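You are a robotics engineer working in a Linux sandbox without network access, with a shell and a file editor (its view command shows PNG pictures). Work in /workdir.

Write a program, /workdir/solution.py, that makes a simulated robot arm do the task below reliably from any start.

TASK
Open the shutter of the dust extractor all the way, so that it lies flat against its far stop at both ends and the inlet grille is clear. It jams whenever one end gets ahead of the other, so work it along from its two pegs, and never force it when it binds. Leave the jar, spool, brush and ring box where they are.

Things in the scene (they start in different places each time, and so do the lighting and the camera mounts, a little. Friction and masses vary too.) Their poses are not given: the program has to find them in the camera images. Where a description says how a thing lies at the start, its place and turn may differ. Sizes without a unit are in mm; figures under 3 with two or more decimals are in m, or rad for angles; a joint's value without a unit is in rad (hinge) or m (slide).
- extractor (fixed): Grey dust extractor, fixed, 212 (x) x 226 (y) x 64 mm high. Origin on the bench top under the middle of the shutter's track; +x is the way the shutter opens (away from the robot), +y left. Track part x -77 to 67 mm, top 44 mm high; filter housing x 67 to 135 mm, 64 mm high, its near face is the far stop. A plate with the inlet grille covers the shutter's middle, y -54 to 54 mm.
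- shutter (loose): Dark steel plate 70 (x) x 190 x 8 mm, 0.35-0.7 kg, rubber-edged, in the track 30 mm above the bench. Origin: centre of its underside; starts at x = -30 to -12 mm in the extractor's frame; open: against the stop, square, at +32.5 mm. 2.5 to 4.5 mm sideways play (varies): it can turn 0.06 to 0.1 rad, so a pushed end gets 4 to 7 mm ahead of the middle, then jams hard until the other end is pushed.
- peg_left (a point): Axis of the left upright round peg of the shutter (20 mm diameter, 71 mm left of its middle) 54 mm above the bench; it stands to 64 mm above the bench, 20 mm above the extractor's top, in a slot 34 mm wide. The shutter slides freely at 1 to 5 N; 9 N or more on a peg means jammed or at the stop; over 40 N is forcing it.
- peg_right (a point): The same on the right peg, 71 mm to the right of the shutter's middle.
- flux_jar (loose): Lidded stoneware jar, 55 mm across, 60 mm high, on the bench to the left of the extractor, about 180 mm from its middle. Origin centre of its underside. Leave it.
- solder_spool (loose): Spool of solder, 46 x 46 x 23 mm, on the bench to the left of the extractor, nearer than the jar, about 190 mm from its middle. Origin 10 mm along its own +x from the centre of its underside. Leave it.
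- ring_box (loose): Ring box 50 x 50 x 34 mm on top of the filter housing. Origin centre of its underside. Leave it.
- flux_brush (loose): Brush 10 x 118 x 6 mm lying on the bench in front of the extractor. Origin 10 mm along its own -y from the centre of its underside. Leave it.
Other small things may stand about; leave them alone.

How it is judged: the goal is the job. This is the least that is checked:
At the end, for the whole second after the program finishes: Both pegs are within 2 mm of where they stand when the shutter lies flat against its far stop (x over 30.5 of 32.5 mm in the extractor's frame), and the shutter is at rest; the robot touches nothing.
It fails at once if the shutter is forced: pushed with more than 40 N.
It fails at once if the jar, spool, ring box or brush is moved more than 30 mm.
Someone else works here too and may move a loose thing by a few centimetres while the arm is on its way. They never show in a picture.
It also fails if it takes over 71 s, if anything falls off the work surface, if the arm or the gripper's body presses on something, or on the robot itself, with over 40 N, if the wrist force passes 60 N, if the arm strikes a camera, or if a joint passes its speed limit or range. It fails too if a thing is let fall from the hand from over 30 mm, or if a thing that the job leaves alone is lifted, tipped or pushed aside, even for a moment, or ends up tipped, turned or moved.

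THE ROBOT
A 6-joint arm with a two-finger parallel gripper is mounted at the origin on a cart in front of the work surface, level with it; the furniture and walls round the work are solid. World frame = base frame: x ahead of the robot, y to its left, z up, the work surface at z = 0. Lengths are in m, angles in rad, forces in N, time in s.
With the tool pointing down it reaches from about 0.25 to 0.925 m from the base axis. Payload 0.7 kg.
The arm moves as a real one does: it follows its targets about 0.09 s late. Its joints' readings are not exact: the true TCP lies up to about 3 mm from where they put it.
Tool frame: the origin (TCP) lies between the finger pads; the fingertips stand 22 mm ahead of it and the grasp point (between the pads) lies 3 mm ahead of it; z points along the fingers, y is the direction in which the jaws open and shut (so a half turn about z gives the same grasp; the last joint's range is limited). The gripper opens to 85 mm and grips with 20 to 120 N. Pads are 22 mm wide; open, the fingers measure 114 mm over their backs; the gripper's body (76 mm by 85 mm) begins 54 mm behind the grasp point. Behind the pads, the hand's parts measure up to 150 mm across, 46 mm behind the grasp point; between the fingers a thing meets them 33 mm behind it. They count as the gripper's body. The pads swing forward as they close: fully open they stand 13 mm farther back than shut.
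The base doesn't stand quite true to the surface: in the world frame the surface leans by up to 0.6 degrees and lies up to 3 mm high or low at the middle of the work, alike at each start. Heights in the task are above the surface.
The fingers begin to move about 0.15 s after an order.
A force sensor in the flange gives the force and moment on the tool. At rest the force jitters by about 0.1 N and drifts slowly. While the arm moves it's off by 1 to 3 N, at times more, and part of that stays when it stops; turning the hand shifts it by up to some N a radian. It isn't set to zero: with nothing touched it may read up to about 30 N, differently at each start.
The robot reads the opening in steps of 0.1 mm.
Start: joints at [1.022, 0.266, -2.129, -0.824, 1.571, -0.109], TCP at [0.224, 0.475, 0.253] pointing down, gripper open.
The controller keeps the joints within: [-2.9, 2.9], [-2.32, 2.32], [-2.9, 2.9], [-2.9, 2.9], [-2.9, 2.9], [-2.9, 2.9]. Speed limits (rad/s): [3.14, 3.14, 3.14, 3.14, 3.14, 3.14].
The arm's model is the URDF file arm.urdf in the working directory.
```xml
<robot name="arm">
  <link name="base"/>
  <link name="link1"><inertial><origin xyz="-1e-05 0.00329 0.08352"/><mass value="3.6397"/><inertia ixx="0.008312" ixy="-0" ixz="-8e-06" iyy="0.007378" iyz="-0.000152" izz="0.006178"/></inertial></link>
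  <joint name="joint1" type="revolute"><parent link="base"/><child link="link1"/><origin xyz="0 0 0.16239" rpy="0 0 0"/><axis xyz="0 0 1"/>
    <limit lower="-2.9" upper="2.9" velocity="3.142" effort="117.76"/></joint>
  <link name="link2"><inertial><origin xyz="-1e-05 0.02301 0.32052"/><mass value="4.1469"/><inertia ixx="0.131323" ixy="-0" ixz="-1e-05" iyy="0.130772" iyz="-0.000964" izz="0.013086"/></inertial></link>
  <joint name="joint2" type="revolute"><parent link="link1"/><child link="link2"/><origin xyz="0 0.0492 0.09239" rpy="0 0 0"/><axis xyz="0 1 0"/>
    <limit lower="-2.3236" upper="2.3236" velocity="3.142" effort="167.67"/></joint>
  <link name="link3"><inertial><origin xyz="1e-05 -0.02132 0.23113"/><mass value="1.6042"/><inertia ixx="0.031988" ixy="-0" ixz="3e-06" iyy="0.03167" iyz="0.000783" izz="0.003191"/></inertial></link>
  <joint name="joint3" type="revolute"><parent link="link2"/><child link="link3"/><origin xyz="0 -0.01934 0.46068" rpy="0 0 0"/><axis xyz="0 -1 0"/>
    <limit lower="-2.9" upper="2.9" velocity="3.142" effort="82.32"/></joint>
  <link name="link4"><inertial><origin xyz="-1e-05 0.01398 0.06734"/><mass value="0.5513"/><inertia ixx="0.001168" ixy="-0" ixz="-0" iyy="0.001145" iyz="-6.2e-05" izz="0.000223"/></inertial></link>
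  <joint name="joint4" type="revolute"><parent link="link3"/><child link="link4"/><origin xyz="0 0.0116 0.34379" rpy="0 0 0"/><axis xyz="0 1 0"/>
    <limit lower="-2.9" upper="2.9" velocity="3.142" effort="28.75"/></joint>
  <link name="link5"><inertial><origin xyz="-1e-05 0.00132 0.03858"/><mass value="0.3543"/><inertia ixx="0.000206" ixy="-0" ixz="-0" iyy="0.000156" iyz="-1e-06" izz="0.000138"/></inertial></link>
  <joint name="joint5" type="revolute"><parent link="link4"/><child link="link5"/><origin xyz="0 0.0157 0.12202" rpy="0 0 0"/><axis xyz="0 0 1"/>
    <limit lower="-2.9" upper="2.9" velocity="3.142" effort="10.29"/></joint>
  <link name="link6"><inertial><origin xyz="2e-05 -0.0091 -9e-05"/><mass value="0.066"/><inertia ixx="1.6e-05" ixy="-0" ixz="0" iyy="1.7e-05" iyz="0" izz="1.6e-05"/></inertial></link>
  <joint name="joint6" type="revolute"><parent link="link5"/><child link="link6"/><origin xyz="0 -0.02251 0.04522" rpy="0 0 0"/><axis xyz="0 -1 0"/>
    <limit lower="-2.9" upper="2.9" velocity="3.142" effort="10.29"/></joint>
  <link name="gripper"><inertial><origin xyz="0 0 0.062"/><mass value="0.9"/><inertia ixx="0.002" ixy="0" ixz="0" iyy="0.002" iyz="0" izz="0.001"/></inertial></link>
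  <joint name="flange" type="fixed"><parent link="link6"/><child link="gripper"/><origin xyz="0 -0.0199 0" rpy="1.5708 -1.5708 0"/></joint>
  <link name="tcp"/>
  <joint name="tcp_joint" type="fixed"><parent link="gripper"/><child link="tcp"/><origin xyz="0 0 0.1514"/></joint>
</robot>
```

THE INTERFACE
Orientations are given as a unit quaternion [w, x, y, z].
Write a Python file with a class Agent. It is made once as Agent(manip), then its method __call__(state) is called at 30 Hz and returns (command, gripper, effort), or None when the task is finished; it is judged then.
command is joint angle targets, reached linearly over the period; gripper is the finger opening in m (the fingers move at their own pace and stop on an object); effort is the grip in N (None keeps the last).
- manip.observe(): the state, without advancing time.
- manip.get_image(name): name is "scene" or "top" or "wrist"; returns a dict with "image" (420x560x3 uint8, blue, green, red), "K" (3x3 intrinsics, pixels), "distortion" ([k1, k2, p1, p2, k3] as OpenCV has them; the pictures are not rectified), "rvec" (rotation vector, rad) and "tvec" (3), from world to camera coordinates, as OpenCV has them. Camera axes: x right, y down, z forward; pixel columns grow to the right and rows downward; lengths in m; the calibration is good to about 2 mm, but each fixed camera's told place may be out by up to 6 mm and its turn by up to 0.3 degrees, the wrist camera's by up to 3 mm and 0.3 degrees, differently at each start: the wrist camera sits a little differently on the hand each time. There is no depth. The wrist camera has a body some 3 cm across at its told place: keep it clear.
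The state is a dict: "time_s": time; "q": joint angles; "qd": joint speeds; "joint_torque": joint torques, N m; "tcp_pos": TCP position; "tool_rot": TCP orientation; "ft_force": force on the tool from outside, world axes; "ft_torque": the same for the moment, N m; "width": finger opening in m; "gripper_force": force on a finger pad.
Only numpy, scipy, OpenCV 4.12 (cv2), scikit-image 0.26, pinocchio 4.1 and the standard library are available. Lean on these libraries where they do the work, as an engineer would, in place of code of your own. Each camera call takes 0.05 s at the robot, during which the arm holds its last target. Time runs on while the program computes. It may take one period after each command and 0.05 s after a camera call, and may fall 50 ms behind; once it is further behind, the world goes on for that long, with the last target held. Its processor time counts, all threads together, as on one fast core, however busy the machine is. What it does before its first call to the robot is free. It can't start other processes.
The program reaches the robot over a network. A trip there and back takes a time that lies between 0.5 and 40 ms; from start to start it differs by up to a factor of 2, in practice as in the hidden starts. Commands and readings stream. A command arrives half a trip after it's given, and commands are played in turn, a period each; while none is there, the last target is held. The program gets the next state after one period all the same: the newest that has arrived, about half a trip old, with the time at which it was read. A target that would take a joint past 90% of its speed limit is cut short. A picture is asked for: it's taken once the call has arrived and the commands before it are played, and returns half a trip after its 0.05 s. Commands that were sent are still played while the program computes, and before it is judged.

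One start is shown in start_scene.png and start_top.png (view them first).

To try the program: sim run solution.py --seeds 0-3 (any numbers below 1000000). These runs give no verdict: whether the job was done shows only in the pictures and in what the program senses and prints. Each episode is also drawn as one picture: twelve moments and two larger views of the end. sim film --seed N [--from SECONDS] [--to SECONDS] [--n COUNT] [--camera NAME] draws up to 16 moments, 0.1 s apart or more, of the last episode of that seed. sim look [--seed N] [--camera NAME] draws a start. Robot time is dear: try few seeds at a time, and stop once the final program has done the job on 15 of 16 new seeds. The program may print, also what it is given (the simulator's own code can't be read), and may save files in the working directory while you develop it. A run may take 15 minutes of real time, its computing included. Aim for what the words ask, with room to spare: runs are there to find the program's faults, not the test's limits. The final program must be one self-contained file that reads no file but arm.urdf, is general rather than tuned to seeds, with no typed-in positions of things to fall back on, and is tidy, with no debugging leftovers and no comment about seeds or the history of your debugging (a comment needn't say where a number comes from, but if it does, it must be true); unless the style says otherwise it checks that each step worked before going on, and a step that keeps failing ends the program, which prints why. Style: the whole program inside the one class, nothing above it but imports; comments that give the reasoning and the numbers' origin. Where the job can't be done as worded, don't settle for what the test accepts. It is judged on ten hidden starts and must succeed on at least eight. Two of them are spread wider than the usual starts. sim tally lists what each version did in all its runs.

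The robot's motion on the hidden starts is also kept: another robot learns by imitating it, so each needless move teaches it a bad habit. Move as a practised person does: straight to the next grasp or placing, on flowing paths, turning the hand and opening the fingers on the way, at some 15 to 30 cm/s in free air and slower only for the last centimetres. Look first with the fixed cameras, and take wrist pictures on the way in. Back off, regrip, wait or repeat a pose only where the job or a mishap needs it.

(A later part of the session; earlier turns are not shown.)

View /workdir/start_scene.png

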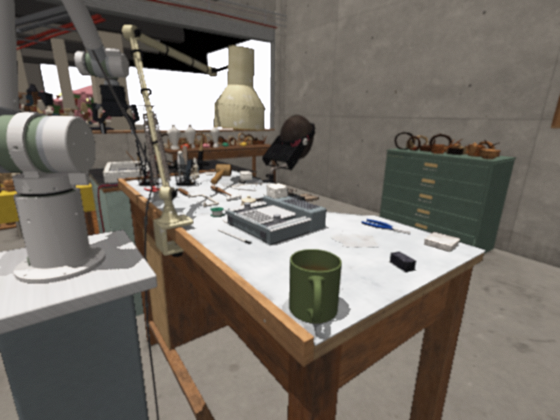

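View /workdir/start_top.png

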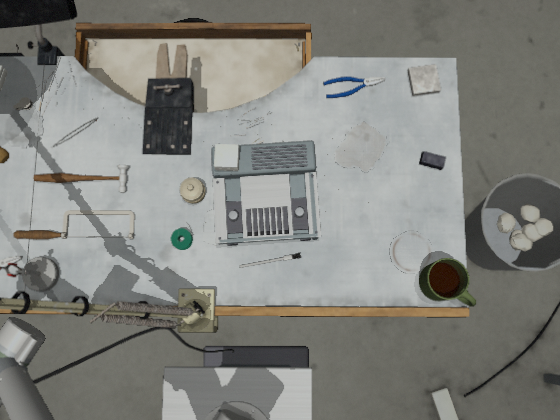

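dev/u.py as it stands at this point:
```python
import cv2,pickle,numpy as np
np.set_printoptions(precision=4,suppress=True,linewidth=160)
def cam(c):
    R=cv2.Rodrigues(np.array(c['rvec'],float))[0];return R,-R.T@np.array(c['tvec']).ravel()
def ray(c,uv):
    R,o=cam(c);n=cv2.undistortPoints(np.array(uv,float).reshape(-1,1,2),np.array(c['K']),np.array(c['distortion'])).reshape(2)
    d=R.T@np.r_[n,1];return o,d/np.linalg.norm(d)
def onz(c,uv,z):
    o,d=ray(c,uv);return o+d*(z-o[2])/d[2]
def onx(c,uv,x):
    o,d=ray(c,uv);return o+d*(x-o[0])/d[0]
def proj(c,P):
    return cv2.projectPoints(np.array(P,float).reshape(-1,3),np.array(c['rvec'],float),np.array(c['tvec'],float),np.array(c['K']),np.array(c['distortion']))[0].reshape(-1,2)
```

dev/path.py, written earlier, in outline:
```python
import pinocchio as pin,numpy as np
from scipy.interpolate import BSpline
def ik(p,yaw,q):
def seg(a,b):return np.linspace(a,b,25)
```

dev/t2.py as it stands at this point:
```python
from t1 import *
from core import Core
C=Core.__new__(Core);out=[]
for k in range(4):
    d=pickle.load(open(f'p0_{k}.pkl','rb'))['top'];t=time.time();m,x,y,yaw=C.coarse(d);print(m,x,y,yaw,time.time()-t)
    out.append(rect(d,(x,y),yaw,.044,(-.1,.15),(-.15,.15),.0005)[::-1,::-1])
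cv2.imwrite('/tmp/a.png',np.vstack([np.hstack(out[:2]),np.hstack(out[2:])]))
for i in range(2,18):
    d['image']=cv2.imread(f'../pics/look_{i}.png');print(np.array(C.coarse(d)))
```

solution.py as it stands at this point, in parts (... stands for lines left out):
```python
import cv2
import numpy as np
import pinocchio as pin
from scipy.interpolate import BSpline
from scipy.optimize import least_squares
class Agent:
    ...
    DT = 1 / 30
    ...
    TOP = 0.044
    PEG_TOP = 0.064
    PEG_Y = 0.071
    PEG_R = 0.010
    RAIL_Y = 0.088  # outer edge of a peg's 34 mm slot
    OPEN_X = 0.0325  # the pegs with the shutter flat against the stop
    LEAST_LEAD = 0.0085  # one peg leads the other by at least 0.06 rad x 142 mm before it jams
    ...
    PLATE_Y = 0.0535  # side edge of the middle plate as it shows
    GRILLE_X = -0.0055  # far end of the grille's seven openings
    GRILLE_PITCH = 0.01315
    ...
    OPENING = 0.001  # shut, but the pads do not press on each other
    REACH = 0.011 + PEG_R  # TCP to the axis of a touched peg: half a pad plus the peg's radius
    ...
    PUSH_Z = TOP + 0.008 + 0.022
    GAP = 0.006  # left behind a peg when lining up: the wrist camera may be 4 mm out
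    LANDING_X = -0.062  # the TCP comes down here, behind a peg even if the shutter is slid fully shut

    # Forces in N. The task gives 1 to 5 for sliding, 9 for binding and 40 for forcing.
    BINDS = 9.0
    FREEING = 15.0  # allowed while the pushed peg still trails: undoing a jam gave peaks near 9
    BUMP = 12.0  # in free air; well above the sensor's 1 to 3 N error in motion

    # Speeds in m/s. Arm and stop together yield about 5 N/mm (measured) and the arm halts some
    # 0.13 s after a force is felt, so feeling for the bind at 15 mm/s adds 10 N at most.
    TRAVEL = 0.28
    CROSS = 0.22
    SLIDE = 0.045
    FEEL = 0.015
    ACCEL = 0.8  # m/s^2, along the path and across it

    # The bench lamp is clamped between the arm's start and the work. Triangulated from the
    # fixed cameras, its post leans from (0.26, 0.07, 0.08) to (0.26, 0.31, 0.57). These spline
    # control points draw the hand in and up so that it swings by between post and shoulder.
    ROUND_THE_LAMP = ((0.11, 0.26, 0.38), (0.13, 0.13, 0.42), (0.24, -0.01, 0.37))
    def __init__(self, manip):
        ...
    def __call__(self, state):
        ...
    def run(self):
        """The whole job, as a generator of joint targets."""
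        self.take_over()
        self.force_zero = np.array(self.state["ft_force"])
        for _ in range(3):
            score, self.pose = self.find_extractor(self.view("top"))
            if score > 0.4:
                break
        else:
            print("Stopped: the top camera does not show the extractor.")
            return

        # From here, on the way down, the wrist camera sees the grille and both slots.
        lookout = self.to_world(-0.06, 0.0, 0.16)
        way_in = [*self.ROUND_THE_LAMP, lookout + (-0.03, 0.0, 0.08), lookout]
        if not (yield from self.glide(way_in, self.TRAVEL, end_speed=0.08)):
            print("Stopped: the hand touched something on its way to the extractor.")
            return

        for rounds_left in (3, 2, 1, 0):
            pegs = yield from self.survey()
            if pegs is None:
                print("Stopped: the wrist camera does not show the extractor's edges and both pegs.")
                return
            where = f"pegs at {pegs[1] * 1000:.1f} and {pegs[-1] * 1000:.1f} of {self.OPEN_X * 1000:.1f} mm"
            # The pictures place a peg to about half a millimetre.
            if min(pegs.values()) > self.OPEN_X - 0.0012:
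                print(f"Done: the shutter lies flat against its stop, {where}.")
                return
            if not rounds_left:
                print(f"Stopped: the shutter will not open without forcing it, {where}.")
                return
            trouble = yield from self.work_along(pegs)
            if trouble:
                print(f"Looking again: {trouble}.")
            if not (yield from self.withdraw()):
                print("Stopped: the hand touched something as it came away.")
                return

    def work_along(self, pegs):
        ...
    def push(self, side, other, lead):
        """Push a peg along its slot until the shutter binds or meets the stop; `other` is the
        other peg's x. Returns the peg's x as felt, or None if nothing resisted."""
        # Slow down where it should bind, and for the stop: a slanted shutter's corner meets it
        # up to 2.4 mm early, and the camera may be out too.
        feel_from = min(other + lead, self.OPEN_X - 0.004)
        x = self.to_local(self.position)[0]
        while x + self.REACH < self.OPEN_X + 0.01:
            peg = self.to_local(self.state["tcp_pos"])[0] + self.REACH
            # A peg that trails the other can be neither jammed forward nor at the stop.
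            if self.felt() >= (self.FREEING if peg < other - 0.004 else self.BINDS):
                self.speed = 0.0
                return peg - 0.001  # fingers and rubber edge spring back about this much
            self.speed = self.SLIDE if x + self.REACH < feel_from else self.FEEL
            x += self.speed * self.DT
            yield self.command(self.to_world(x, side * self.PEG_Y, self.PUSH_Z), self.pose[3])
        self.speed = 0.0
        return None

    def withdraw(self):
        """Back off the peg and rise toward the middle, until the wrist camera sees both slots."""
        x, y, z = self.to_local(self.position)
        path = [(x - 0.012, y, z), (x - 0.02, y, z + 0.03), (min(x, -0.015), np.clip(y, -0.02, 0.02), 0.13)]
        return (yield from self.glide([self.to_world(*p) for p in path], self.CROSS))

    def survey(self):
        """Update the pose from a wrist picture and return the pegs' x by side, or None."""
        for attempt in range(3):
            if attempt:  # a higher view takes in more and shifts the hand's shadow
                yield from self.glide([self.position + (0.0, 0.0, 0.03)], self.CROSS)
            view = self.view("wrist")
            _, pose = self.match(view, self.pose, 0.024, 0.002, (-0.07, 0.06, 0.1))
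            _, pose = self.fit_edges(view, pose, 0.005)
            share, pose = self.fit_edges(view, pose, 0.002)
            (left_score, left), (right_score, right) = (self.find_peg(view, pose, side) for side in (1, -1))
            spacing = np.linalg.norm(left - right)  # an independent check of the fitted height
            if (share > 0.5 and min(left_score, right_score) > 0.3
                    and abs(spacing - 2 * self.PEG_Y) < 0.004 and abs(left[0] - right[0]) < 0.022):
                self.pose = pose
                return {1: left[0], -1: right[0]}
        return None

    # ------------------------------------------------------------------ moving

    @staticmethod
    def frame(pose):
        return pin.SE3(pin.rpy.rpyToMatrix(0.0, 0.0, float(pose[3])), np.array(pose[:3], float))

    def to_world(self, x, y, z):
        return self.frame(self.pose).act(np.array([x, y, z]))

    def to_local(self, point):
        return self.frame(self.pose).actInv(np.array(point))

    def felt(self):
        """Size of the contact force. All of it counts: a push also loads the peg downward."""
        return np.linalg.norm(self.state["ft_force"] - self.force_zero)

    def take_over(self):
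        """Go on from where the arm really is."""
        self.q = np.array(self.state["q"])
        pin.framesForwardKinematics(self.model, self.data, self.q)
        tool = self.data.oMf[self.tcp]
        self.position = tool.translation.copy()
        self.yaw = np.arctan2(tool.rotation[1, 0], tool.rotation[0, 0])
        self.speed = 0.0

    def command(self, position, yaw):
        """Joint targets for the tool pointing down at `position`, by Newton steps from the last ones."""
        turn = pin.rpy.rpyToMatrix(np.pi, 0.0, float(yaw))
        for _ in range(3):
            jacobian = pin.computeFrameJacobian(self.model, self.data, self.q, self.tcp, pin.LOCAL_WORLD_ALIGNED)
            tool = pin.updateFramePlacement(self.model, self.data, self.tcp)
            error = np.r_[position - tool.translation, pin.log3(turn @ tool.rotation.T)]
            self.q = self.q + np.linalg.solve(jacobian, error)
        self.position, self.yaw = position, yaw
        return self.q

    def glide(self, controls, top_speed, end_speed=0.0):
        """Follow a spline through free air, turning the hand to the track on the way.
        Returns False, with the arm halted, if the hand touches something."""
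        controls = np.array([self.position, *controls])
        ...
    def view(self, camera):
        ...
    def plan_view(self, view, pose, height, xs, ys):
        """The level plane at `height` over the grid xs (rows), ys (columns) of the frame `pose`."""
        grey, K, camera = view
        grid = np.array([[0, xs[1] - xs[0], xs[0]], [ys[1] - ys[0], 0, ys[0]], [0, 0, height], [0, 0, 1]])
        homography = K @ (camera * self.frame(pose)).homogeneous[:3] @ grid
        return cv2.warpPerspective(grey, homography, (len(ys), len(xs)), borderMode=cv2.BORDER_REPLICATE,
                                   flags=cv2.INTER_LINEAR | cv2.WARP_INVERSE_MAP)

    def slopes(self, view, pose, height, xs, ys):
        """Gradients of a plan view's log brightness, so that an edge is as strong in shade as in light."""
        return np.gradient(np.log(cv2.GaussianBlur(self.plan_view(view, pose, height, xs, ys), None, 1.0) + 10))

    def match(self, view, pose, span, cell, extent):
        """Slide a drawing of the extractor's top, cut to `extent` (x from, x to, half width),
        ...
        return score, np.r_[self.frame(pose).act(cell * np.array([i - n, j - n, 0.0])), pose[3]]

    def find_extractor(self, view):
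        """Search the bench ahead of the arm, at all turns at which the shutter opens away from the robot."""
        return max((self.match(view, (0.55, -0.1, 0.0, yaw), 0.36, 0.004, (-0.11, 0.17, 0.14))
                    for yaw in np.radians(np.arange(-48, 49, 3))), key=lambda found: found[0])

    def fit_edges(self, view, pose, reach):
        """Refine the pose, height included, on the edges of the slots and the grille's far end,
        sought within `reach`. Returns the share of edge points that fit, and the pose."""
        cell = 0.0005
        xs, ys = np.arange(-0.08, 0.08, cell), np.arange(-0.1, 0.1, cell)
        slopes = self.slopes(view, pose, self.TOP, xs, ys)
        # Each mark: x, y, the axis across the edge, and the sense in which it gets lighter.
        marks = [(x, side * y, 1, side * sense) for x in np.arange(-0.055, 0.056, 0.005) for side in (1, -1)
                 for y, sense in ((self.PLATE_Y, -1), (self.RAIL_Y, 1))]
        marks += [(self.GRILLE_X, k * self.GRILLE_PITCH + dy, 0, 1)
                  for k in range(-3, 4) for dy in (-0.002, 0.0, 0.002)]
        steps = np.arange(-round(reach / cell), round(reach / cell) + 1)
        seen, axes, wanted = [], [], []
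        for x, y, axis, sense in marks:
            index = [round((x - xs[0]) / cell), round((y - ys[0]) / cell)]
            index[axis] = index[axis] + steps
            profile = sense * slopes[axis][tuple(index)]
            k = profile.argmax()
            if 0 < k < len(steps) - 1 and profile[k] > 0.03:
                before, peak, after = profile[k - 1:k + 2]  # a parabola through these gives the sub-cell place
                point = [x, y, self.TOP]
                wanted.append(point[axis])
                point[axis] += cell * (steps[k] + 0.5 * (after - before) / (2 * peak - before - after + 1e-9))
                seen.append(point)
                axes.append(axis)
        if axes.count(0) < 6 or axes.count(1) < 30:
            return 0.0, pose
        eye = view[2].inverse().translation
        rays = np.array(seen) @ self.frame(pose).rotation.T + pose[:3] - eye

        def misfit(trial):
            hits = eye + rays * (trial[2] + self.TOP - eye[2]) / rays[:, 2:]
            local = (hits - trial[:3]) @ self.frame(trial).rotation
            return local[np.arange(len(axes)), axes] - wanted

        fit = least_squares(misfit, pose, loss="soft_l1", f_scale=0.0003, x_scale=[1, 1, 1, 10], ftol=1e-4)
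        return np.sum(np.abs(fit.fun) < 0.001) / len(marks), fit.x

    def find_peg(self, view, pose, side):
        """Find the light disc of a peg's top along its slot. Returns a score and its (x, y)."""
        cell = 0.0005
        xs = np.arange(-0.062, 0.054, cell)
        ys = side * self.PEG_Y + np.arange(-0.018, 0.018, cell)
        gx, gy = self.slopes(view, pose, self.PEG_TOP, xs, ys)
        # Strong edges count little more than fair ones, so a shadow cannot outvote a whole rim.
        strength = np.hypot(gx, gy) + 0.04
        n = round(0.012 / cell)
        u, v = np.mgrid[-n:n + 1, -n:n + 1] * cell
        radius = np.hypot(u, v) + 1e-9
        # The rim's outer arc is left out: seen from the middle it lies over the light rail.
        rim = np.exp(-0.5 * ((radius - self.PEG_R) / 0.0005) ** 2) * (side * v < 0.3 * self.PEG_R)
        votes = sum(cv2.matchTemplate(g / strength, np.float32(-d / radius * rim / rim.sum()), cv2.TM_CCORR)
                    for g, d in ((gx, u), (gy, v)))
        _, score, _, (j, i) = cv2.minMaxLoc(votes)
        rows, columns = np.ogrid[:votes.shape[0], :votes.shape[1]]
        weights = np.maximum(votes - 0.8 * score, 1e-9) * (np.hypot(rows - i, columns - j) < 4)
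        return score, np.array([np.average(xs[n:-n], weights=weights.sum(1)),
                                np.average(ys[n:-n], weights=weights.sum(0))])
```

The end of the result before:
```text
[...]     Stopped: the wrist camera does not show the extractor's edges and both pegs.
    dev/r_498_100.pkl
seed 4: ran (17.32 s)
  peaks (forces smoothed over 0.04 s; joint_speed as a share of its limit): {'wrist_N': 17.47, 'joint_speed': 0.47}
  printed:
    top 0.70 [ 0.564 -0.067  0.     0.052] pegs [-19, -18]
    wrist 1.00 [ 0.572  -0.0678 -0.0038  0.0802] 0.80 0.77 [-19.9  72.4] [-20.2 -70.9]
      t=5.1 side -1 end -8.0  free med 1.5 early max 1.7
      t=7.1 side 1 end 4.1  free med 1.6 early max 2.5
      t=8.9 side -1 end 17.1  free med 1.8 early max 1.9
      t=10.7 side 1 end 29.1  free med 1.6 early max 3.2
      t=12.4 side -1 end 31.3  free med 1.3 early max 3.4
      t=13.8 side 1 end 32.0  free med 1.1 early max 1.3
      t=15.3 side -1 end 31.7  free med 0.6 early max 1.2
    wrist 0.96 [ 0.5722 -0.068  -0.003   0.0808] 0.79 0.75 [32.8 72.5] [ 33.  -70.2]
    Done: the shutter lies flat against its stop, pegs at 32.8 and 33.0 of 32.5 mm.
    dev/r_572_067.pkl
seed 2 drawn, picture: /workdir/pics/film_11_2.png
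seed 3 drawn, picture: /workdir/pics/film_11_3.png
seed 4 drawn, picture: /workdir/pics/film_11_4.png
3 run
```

```bash
cd /workdir/dev; cat > show.py <<'E'
from u import *
import sys
r=[]
for f in sys.argv[1:]:
  pose,P,log=pickle.load(open(f,'rb'))
  ims=[c['image'] for n,c in P if n=='wrist'][:3];ims+=[ims[0]*0]*(3-len(ims))
  r.append(np.hstack(ims))
  im=np.full((400,1680,3),255,np.uint8);c,s=np.cos(pose[3]),np.sin(pose[3])
  F=log[:,7:10]-log[:,10:13];F=np.c_[-(F[:,0]*c+F[:,1]*s),-F[:,0]*s+F[:,1]*c,F[:,2]]
  v=np.r_[0,np.linalg.norm(np.diff(log[:,4:7],axis=0),axis=1)/np.maximum(np.diff(log[:,0]),.01)]*100
  for k in range(-5,35,5):cv2.line(im,(0,340-k*10),(1680,340-k*10),(200,200,200))
  for d,col in zip([*F.T,v],[(0,0,255),(0,160,0),(255,0,0),(0,0,0)]):cv2.polylines(im,[np.c_[log[:,0]*70,340-d*10].astype(np.int32)],False,col)
  r.append(im)
cv2.imwrite('/tmp/a.png',np.vstack(r))
E
python show.py r_498_100.pkl r_549_112.pkl
```

View /tmp/a.png

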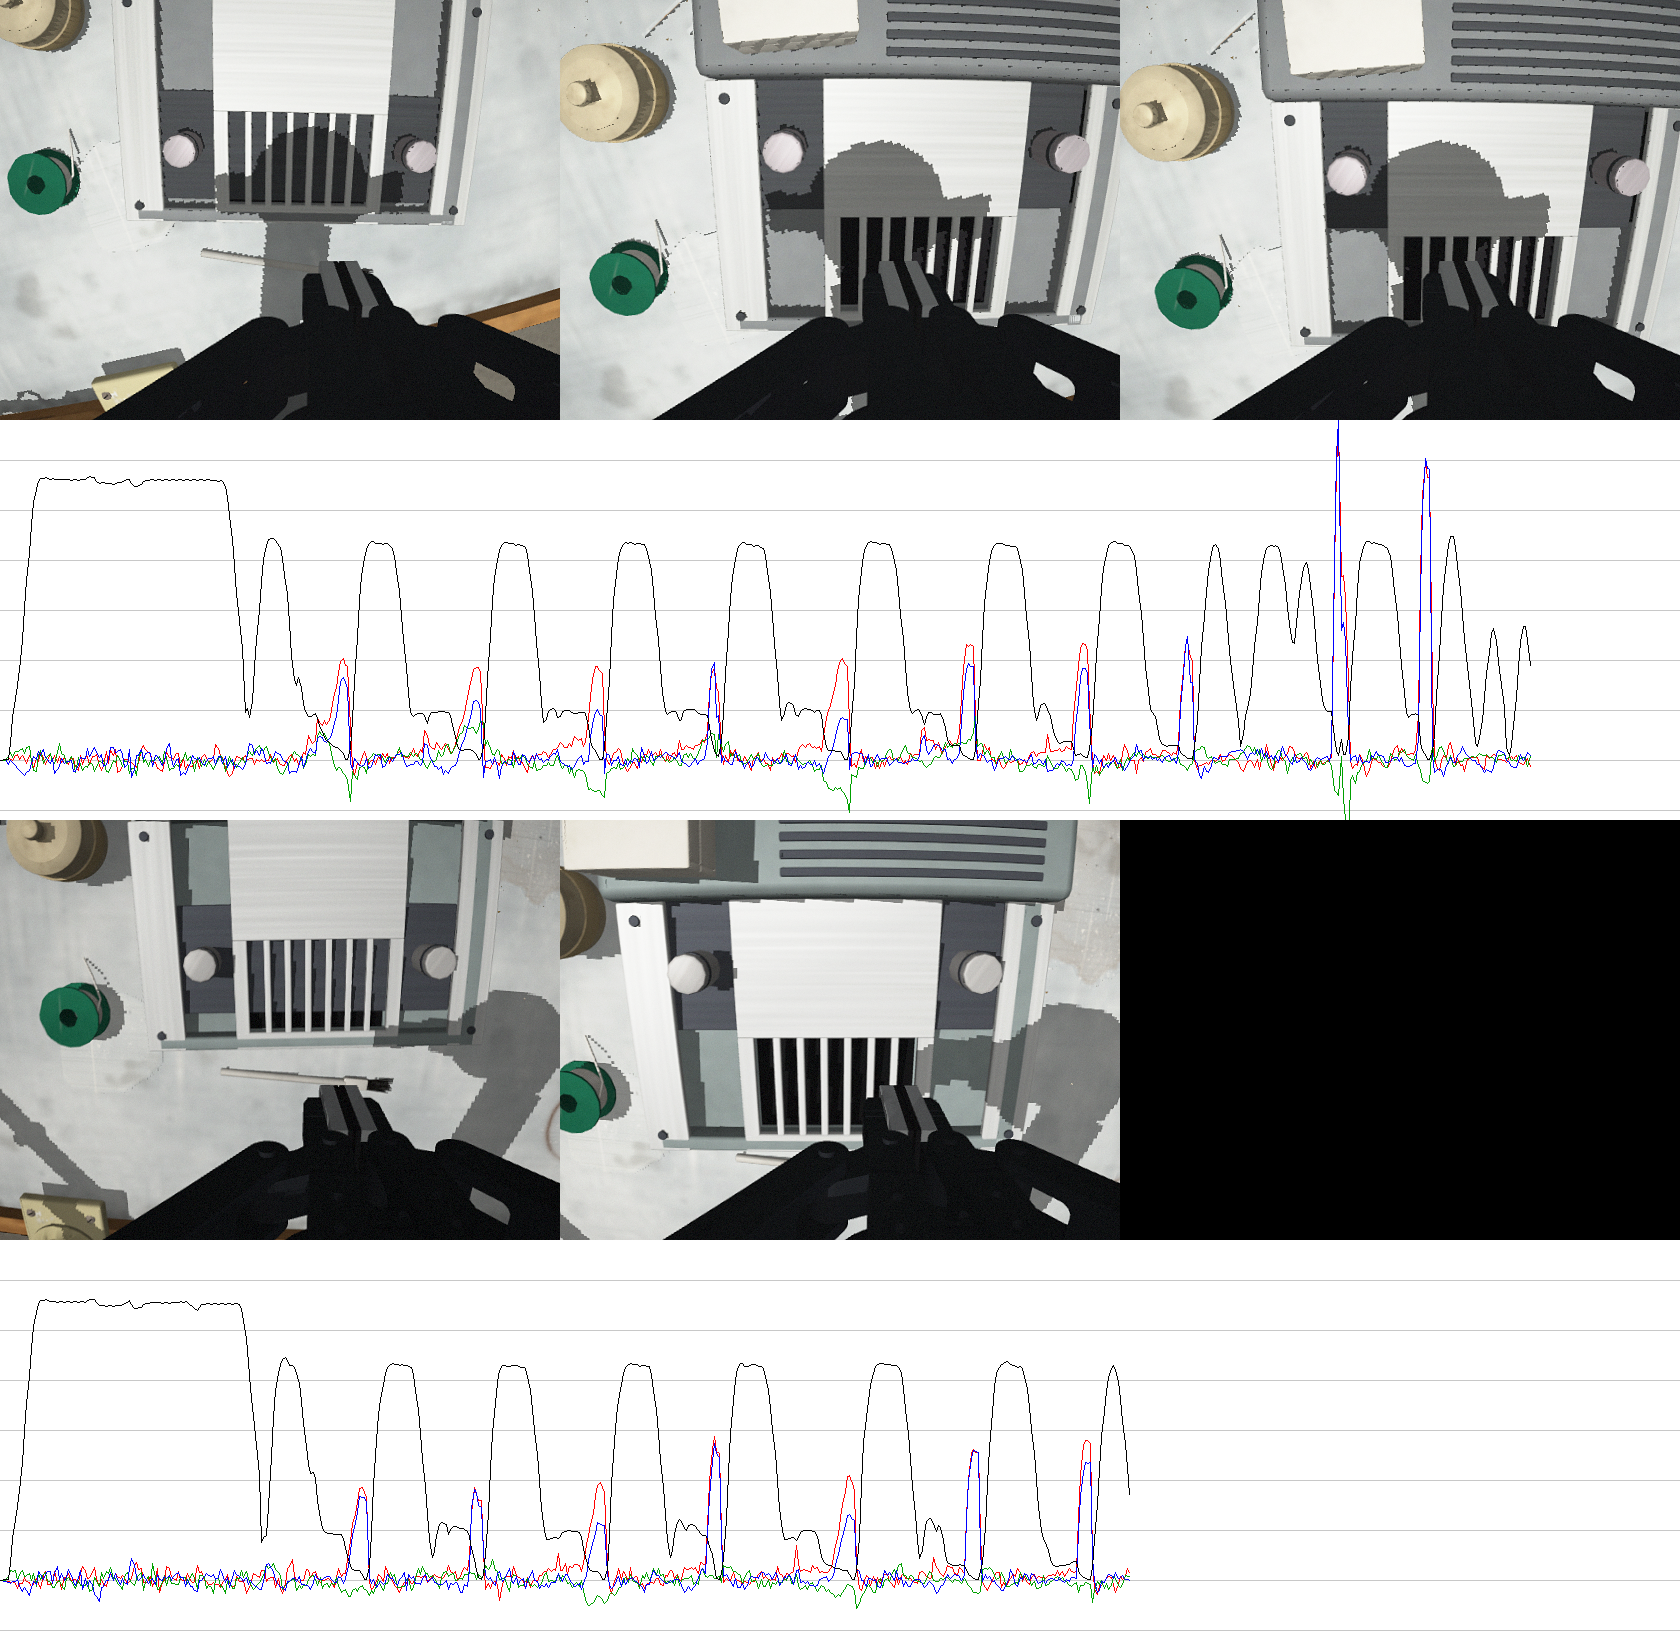

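```bash
cd /workdir; python - <<'E'
s=open('solution.py').read()
def rep(a,b):
    global s
    assert s.count(a)==1,a
    s=s.replace(a,b)
def between(a,b,new):
    global s
    i,j=s.index(a),s.index(b);s=s[:i]+new+s[j:]
between('    def slopes(','    def fit_edges(','''    @staticmethod
    def slopes(plan):
        """Gradients of log brightness, so that an edge is as strong in shade as in light."""
        return np.gradient(np.log(cv2.GaussianBlur(plan, None, 1.0) + 10))

    def edges(self, plan):
        """Gradients levelled off, so that a short, strong shadow edge cannot outvote a long, fair one."""
        gx, gy = self.slopes(plan)
        return np.dstack([gx, gy]) / (np.hypot(gx, gy)[..., None] + 0.04)

    def match(self, view, pose, span, cell):
        """Slide a drawing of the extractor's top up to `span` from `pose`, comparing edges.
        Returns the best agreement, at most 1, and the pose that gives it."""
        xs, ys = np.arange(-0.06, 0.085, cell), np.arange(-0.1, 0.1, cell)
        x, y = np.meshgrid(xs, np.abs(ys), indexing="ij")
        drawing = np.full(x.shape, 200, np.float32)  # light plate and rails
        drawing[(x > 0.067) | ((y > self.PLATE_Y) & (y < self.RAIL_Y))] = 90  # housing and slots
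        drawing[(x < self.GRILLE_X) & (y < 0.045)] = 90  # grille
        drawing = self.edges(drawing)
        n = round(span / cell)
        plan = self.plan_view(view, pose, self.TOP, xs[0] + cell * np.arange(-n, len(xs) + n),
                              ys[0] + cell * np.arange(-n, len(ys) + n))
        _, votes, _, (j, i) = cv2.minMaxLoc(cv2.matchTemplate(self.edges(plan), drawing, cv2.TM_CCORR))
        shift = cell * np.array([i - n, j - n, 0.0])
        return votes / np.sum(drawing ** 2), np.r_[self.frame(pose).act(shift), pose[3]]

    def find_extractor(self, view):
        """Search the bench ahead of the arm, at all turns at which the shutter opens away from the robot."""
        return max((self.match(view, (0.55, -0.1, 0.0, yaw), 0.36, 0.004)
                    for yaw in np.radians(np.arange(-48, 49, 3))), key=lambda found: found[0])

''')
rep('slopes = self.slopes(view, pose, self.TOP, xs, ys)','slopes = self.slopes(self.plan_view(view, pose, self.TOP, xs, ys))')
rep('''        gx, gy = self.slopes(view, pose, self.PEG_TOP, xs, ys)
        # Strong edges count little more than fair ones, so a shadow cannot outvote a whole rim.
        strength = np.hypot(gx, gy) + 0.04
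''','''        edges = self.edges(self.plan_view(view, pose, self.PEG_TOP, xs, ys))
''')
rep('''        votes = sum(cv2.matchTemplate(g / strength, np.float32(-d / radius * rim / rim.sum()), cv2.TM_CCORR)
                    for g, d in ((gx, u), (gy, v)))
''','''        inward = -np.dstack([u, v]) * (rim / radius / rim.sum())[..., None]
        votes = cv2.matchTemplate(edges, np.float32(inward), cv2.TM_CCORR)
''')
rep('''Returns the share of edge points that fit, and the pose."""''','''Returns the share of edge points that fit, in the worse of the
        two directions, and the pose."""''')
rep('''        return np.sum(np.abs(fit.fun) < 0.001) / len(marks), fit.x''','''        fitting = np.bincount(axes, np.abs(fit.fun) < 0.001) / np.bincount([mark[2] for mark in marks])
        return fitting.min(), fit.x''')
between('    def survey(','    # ------------------------------------------------------------------ moving','''    def survey(self, first):
        """The pegs' x by side from a wrist picture, or None. The first picture also fixes the
        extractor's pose; later ones only refit it locally, to measure the pegs against."""
        for attempt in range(3):
            # A higher view takes in more and shifts the hand's shadow.
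            if attempt and not (yield from self.glide([self.position + (0.0, 0.0, 0.03)], self.CROSS)):
                break
            view = self.view("wrist")
            pose = self.match(view, self.pose, 0.024, 0.002)[1] if first else self.pose
            _, pose = self.fit_edges(view, pose, 0.005)
            share, pose = self.fit_edges(view, pose, 0.002)
            (left_score, left), (right_score, right) = (self.find_peg(view, pose, side) for side in (1, -1))
            spacing = np.linalg.norm(left - right)  # an independent check of the fitted height
            if (share > 0.55 and min(left_score, right_score) > 0.4
                    and abs(spacing - 2 * self.PEG_Y) < 0.004 and abs(left[0] - right[0]) < 0.022):
                if first:
                    self.pose = pose
                return {1: left[0], -1: right[0]}
        return None

''')
rep('''        for rounds_left in (3, 2, 1, 0):
            pegs = yield from self.survey()''','''        for rounds_done in range(4):
            pegs = yield from self.survey(first=rounds_done == 0)''')
rep('if not rounds_left:','if rounds_done == 3:')
rep('SLIDE = 0.045','SLIDE = 0.04');rep('FEEL = 0.015','FEEL = 0.012')
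rep('''at 15 mm/s adds 10 N at most''','''at 12 mm/s adds about 8 N''')
rep('''        # Slow down where it should bind, and for the stop: a slanted shutter's corner meets it
        # up to 2.4 mm early, and the camera may be out too.
        feel_from = min(other + lead, self.OPEN_X - 0.004)''','''        # Slow down just before it should bind, and for the stop: a slanted shutter's corner
        # meets that up to 2.4 mm early, and the camera may be out too.
        feel_from = min(other + lead - 0.0015, self.OPEN_X - 0.006)''')
open('solution.py','w').write(s)
E
cat > dev/t6.py <<'E'
import sys,glob,time;sys.path[:0]=['dev','.']
from u import *
from solution import Agent
class M:
    def get_image(s,n):return s.c
m=M();A=Agent(m);rng=np.random.default_rng(0)
def top(c):
    m.c=c;t=time.time();v=A.view('top');s,p=A.find_extractor(v);t=time.time()-t
    # best rival with the extractor painted out
    g=v[0].copy();cv2.circle(g,tuple((proj(c,p[:3]+(0.02,0,.04))[0]+30).astype(int).tolist()),60,170,-1)
    print('top %.2f rival %.2f t %.2f'%(s,A.find_extractor((g,*v[1:]))[0],t),p);return p
def wr(c,pose):
    m.c=c;w=A.view('wrist');o=[]
    for k in range(10):
        q=pose+rng.uniform(-1,1,4)*[.014,.014,.004,.045];s,p=A.match(w,q,.024,.002);_,p=A.fit_edges(w,p,.005);s2,p=A.fit_edges(w,p,.002)
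        o.append(np.r_[s,s2,p])
    o=np.array(o);print('  wrist',o[:,:2].min(0).round(2),np.ptp(o[:,2:],axis=0)*1e3,(np.median(o[:,2:],0)-pose)*1e3)
for f in sorted(glob.glob('dev/r_*.pkl')):
    pose,P,log=pickle.load(open(f,'rb'));print(f)
    if '498_100' in f:pose=np.array([.4877,-.097,-.0004,-.2819])
    for n,c in P: top(c) if n=='top' else wr(c,pose)
for f in ('p2_30','p2_17'):
  pose,L,log=pickle.load(open('dev/'+f+'.pkl','rb'))
  for c,st in L[::2]:wr(c,pose)
d=pickle.load(open('dev/p0_3.pkl','rb'))['top']
for i in range(2,18):
    d['image']=cv2.imread(f'pics/look_{i}.png');top(d)
E
python dev/t6.py
```

```text
dev/r_498_100.pkl
top 0.70 rival 0.33 t 0.20 [ 0.4869 -0.1038  0.     -0.2618]
  wrist [0.56 0.99] [0.0024 0.0025 0.0028 0.0947] [-0.0004  0.0335  0.0294  0.0045]
  wrist [0.66 0.92] [0.02   0.0161 0.0731 0.2049] [ 0.1037 -0.2183  0.7984  2.7332]
  wrist [0.67 0.93] [0.0156 0.0135 0.0442 0.1891] [ 0.2356 -0.2668  0.8995  2.1027]
  wrist [0.65 0.88] [0.0085 0.003  0.003  0.0441] [ 0.0125 -0.1933  1.0365  1.1246]
  wrist [0.64 0.89] [0.0318 0.0233 0.1249 0.3396] [-0.3016 -0.0786  1.033   0.5231]
dev/r_549_112.pkl
top 0.67 rival 0.37 t 0.17 [ 0.5552 -0.1115  0.      0.1047]
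  wrist [0.63 0.98] [0.0058 0.0015 0.0071 0.0467] [ 0.1681 -0.4405 -1.5563 -0.0775]
  wrist [0.72 0.85] [0.0133 0.0042 0.0192 0.1278] [-0.0043 -0.0002 -0.0007 -0.0107]
dev/r_572_067.pkl
top 0.69 rival 0.33 t 0.18 [ 0.5605 -0.0714  0.      0.0524]
  wrist [0.6 1. ] [0.0017 0.0016 0.0051 0.0313] [-0.218   0.1861 -0.8906 -0.529 ]
  wrist [0.67 0.96] [0.0081 0.0015 0.0047 0.0825] [-0.0007 -0.0001  0.0001 -0.0236]
  wrist [0.7  0.91] [0.0023 0.0012 0.0087 0.0638] [0.5213 0.1203 0.0041 0.3287]
  wrist [0.58 0.74] [0.0417 0.0332 0.1393 0.9746] [ 1.0465 -0.3004  1.1852  0.4255]
  wrist [0.65 0.67] [0.2326 0.0918 0.5891 3.2202] [ 1.3638 -0.3971  1.753   1.5145]
  wrist [0.64 0.65] [0.3128 0.1462 0.7028 2.786 ] [ 1.2468 -0.4203  1.8496  1.6401]
  wrist [0.61 1.  ] [0.0022 0.0011 0.0043 0.0501] [ 0.5111 -0.045  -0.0142 -0.3198]
  wrist [0.56 0.88] [0.0083 0.0132 0.035  0.5405] [ 1.0824 -0.3155  0.2628  0.6119]
  wrist [0.67 0.83] [0.0109 0.0073 0.0221 0.1808] [ 1.0864 -0.2993  0.4298 -1.7225]
  wrist [0.6  0.77] [0.0122 0.0128 0.0207 0.3171] [ 0.9107 -0.3314  0.5357 -1.7931]
  wrist [0.63 0.74] [0.0131 0.0183 0.0213 0.6146] [ 0.9033 -0.335   0.5702 -1.6275]
top 0.70 rival 0.33 t 0.21 [ 0.557  -0.0422  0.      0.1571]
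top 0.70 rival 0.38 t 0.18 [ 0.435  -0.1272  0.     -0.2618]
top 0.65 rival 0.35 t 0.19 [ 0.4964 -0.1679  0.      0.3142]
top 0.73 rival 0.39 t 0.17 [ 0.5171 -0.1798  0.     -0.1571]
top 0.71 rival 0.39 t 0.21 [ 0.5084 -0.2439  0.      0.3142]
top 0.72 rival 0.37 t 0.17 [ 0.5479 -0.1362  0.      0.0524]
top 0.70 rival 0.36 t 0.17 [0.453  0.0264 0.     0.1571]
top 0.69 rival 0.35 t 0.16 [ 0.4646 -0.2179  0.     -0.2618]
top 0.67 rival 0.35 t 0.17 [ 0.4751 -0.1124  0.     -0.1571]
top 0.71 rival 0.34 t 0.16 [ 0.5921 -0.19    0.     -0.2618]
top 0.69 rival 0.36 t 0.17 [0.5781 0.0156 0.     0.1047]
top 0.68 rival 0.35 t 0.17 [ 0.59  -0.272  0.     0.   ]
top 0.68 rival 0.35 t 0.17 [ 0.5935 -0.1658  0.      0.0524]
top 0.70 rival 0.35 t 0.16 [ 0.5729 -0.0834  0.     -0.1571]
top 0.71 rival 0.34 t 0.16 [ 0.5091 -0.1482  0.      0.2618]
top 0.72 rival 0.33 t 0.16 [ 0.4669 -0.2401  0.     -0.1047]
```

```bash
cd /workdir; sed -i 's/if score > 0.4:/if score > 0.5:  # the extractor scores about 0.7, other things under 0.4/' solution.py; rm dev/r_*; cat solution.py dev/wrap.txt > dev/dbg.py; sim run dev/dbg.py --seeds 3,8,10,11,14
```

```text
seed 3: ran (20.58 s, 0.12 s of it while the program computed)
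  peaks (forces smoothed over 0.04 s; joint_speed as a share of its limit): {'wrist_N': 13.26, 'joint_speed': 0.48}
  printed:
    top 0.70 [ 0.487 -0.104  0.    -0.262] pegs [-24, -28]
    wrist 1.00 [ 4.877e-01 -9.700e-02 -4.000e-04 -2.818e-01] 0.80 0.79 [-27.6  71.9] [-27.9 -71.3]
      t=5.1 side -1 end -17.5  free med 2.6 early max 2.6
      t=7.2 side 1 end -6.6  free med 1.5 early max 2.5
      t=9.2 side -1 end 4.8  free med 1.6 early max 4.5
      t=11.1 side 1 end 15.2  free med 2.1 early max 3.0
      t=13.0 side -1 end 25.8  free med 1.6 early max 3.8
      t=15.1 side 1 end 31.8  free med 2.2 early max 4.9
      t=16.8 side -1 end 32.2  free med 1.7 early max 1.7
      t=18.5 side 1 end 32.5  free med 0.8 early max 1.9
    wrist 0.93 [ 4.878e-01 -9.720e-02  4.000e-04 -2.799e-01] 0.80 0.77 [32.9 73.3] [ 32.8 -69.1]
    Done: the shutter lies flat against its stop, pegs at 32.9 and 32.8 of 32.5 mm.
    dev/r_487_096.pkl
seed 8: ran (19.51 s, 0.08 s of it while the program computed)
  peaks (forces smoothed over 0.04 s; joint_speed as a share of its limit): {'wrist_N': 12.87, 'joint_speed': 0.48}
  printed:
    top 0.72 [ 0.487 -0.266  0.     0.262] pegs [-15, -19]
    wrist 0.97 [ 0.4911 -0.2614 -0.0025  0.2584] 0.82 0.82 [-19.8  71.7] [-22.3 -71.3]
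      t=5.6 side -1 end -9.6  free med 1.7 early max 2.1
      t=7.7 side 1 end 1.7  free med 1.7 early max 1.8
      t=9.8 side -1 end 14.4  free med 1.7 early max 2.9
      t=11.7 side 1 end 25.4  free med 1.3 early max 2.7
      t=13.8 side -1 end 32.9  free med 1.8 early max 2.2
      t=15.7 side 1 end 32.8  free med 1.2 early max 1.4
      t=17.4 side -1 end 33.3  free med 0.7 early max 1.1
    wrist 0.95 [ 0.4909 -0.261  -0.0011  0.2583] 0.82 0.83 [32.9 71.6] [ 33.1 -70.8]
    Done: the shutter lies flat against its stop, pegs at 32.9 and 33.1 of 32.5 mm.
    dev/r_491_261.pkl
seed 10: ran (17.72 s, 0.19 s of it while the program computed)
  peaks (forces smoothed over 0.04 s; joint_speed as a share of its limit): {'wrist_N': 14.66, 'joint_speed': 0.48}
  printed:
    top 0.71 [0.452 0.003 0.    0.052] pegs [-10, -16]
    wrist 0.96 [ 0.449   0.0029 -0.0021  0.0142] 0.76 0.76 [-12.8  72.1] [-12.2 -70.9]
      t=5.4 side 1 end 0.8  free med 1.5 early max 1.9
      t=7.5 side -1 end 12.1  free med 1.2 early max 2.8
      t=9.6 side 1 end 23.9  free med 1.4 early max 4.6
      t=11.8 side -1 end 33.2  free med 1.5 early max 4.0
      t=13.9 side 1 end 34.4  free med 1.7 early max 2.2
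      t=15.7 side -1 end 34.1  free med 0.5 early max 0.8
    wrist 0.93 [ 0.4491  0.0029 -0.0016  0.0134] 0.78 0.77 [33.1 69.7] [ 33.1 -72.8]
    Done: the shutter lies flat against its stop, pegs at 33.1 and 33.1 of 32.5 mm.
    dev/r_448_002.pkl
seed 11: ran (20.31 s, 0.18 s of it while the program computed)
  peaks (forces smoothed over 0.04 s; joint_speed as a share of its limit): {'wrist_N': 14.45, 'joint_speed': 0.48}
  printed:
    top 0.70 [ 0.466 -0.225  0.    -0.209] pegs [-14, -18]
    wrist 0.97 [ 0.4733 -0.227  -0.0046 -0.2435] 0.82 0.80 [-19.   71.9] [-17.7 -70.7]
      t=5.3 side 1 end -9.2  free med 1.1 early max 1.3
      t=7.1 side -1 end -0.7  free med 1.2 early max 3.2
      t=8.9 side 1 end 7.7  free med 1.1 early max 2.4
      t=10.8 side -1 end 16.3  free med 1.2 early max 3.1
      t=12.5 side 1 end 24.1  free med 1.0 early max 2.6
      t=14.5 side -1 end 32.4  free med 1.2 early max 3.9
      t=16.5 side 1 end 34.4  free med 0.6 early max 1.1
      t=18.3 side -1 end 34.5  free med 0.7 early max 1.1
    wrist 0.86 [ 0.4731 -0.2258 -0.0021 -0.2448] 0.79 0.79 [33.3 71.8] [ 33.4 -70.2]
    Done: the shutter lies flat against its stop, pegs at 33.3 and 33.4 of 32.5 mm.
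    dev/r_473_226.pkl
seed 14: ran (19.54 s, 0.12 s of it while the program computed)
  peaks (forces smoothed over 0.04 s; joint_speed as a share of its limit): {'wrist_N': 15.61, 'joint_speed': 0.47}
  printed:
    top 0.71 [0.578 0.012 0.    0.105] pegs [-19, -18]
    wrist 0.90 [ 5.797e-01  4.800e-03 -2.000e-04  1.033e-01] 0.72 0.77 [-20.2  72.1] [-19.1 -70.8]
      t=5.5 side 1 end -6.9  free med 1.6 early max 1.7
      t=7.7 side -1 end 5.1  free med 1.7 early max 4.1
      t=9.8 side 1 end 18.0  free med 1.8 early max 2.4
      t=11.9 side -1 end 30.3  free med 1.5 early max 3.8
      t=14.0 side 1 end 33.4  free med 1.9 early max 2.8
      t=15.8 side -1 end 33.4  free med 1.1 early max 1.3
      t=17.5 side 1 end 33.8  free med 0.8 early max 1.3
    wrist 0.93 [5.799e-01 4.700e-03 1.000e-04 9.960e-02] 0.73 0.73 [32.5 71. ] [ 32.8 -71.4]
    Done: the shutter lies flat against its stop, pegs at 32.5 and 32.8 of 32.5 mm.
    dev/r_579_004.pkl
seed 3 drawn, picture: /workdir/pics/film_16_3.png
seed 8 drawn, picture: /workdir/pics/film_16_8.png
seed 10 drawn, picture: /workdir/pics/film_16_10.png
seed 11 drawn, picture: /workdir/pics/film_16_11.png
seed 14 drawn, picture: /workdir/pics/film_16_14.png
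5 run
```

View /workdir/pics/film_16_10.png

```bash
cd /workdir/dev; python show.py r_448_002.pkl r_473_226.pkl; python -c "
from path import *
import glob,pickle
for fn in sorted(glob.glob('r_*.pkl')):
  pose,P,log=pickle.load(open(fn,'rb'));q=q0;o=[]
  n=np.argmax(log[:,3]<.165);s=np.r_[0,np.cumsum(np.linalg.norm(np.diff(log[:,1:4],axis=0),axis=1))];k=np.minimum(s/s[n],1)
  for l,kk in zip(log[::2],k[::2]):
    q=ik(l[4:7],1.131+(pose[3]-1.131)*kk*kk*(3-2*kk),q);o.append((*clear(),l[0]))
  print(fn,min(o),min(x for x in o if x[2]>4))
"
```

View /tmp/a.png

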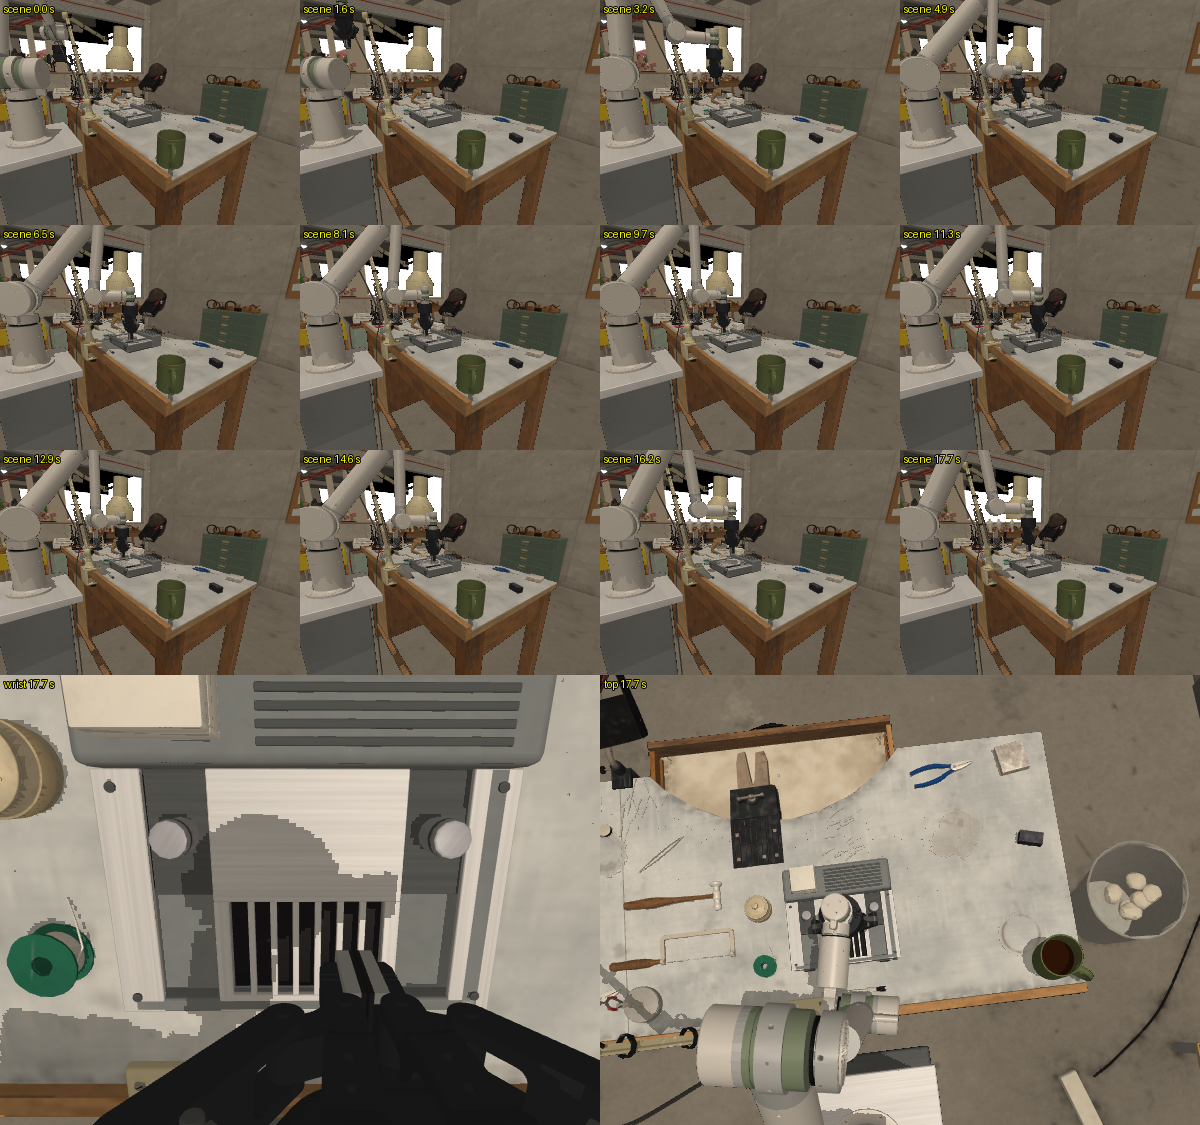

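```text
r_448_002.pkl (np.float64(0.004779624029913811), 'w', np.float64(4.3)) (np.float64(0.004779624029913811), 'w', np.float64(4.3))
r_473_226.pkl (np.float64(0.04049755736255689), 'kn', np.float64(1.3)) (np.float64(0.13508285909208614), 'w', np.float64(4.5583))
r_487_096.pkl (np.float64(0.04101193183365847), 'w2', np.float64(1.1083)) (np.float64(0.05947236781099138), 'w', np.float64(6.0917))
r_491_261.pkl (np.float64(0.037522653110649506), 'kn', np.float64(1.2667)) (np.float64(0.14974024691897175), 'upper', np.float64(15.7167))
r_579_004.pkl (np.float64(0.038800570551805996), 'kn', np.float64(1.3)) (np.float64(0.044350377702641025), 'w', np.float64(4.4833))
```

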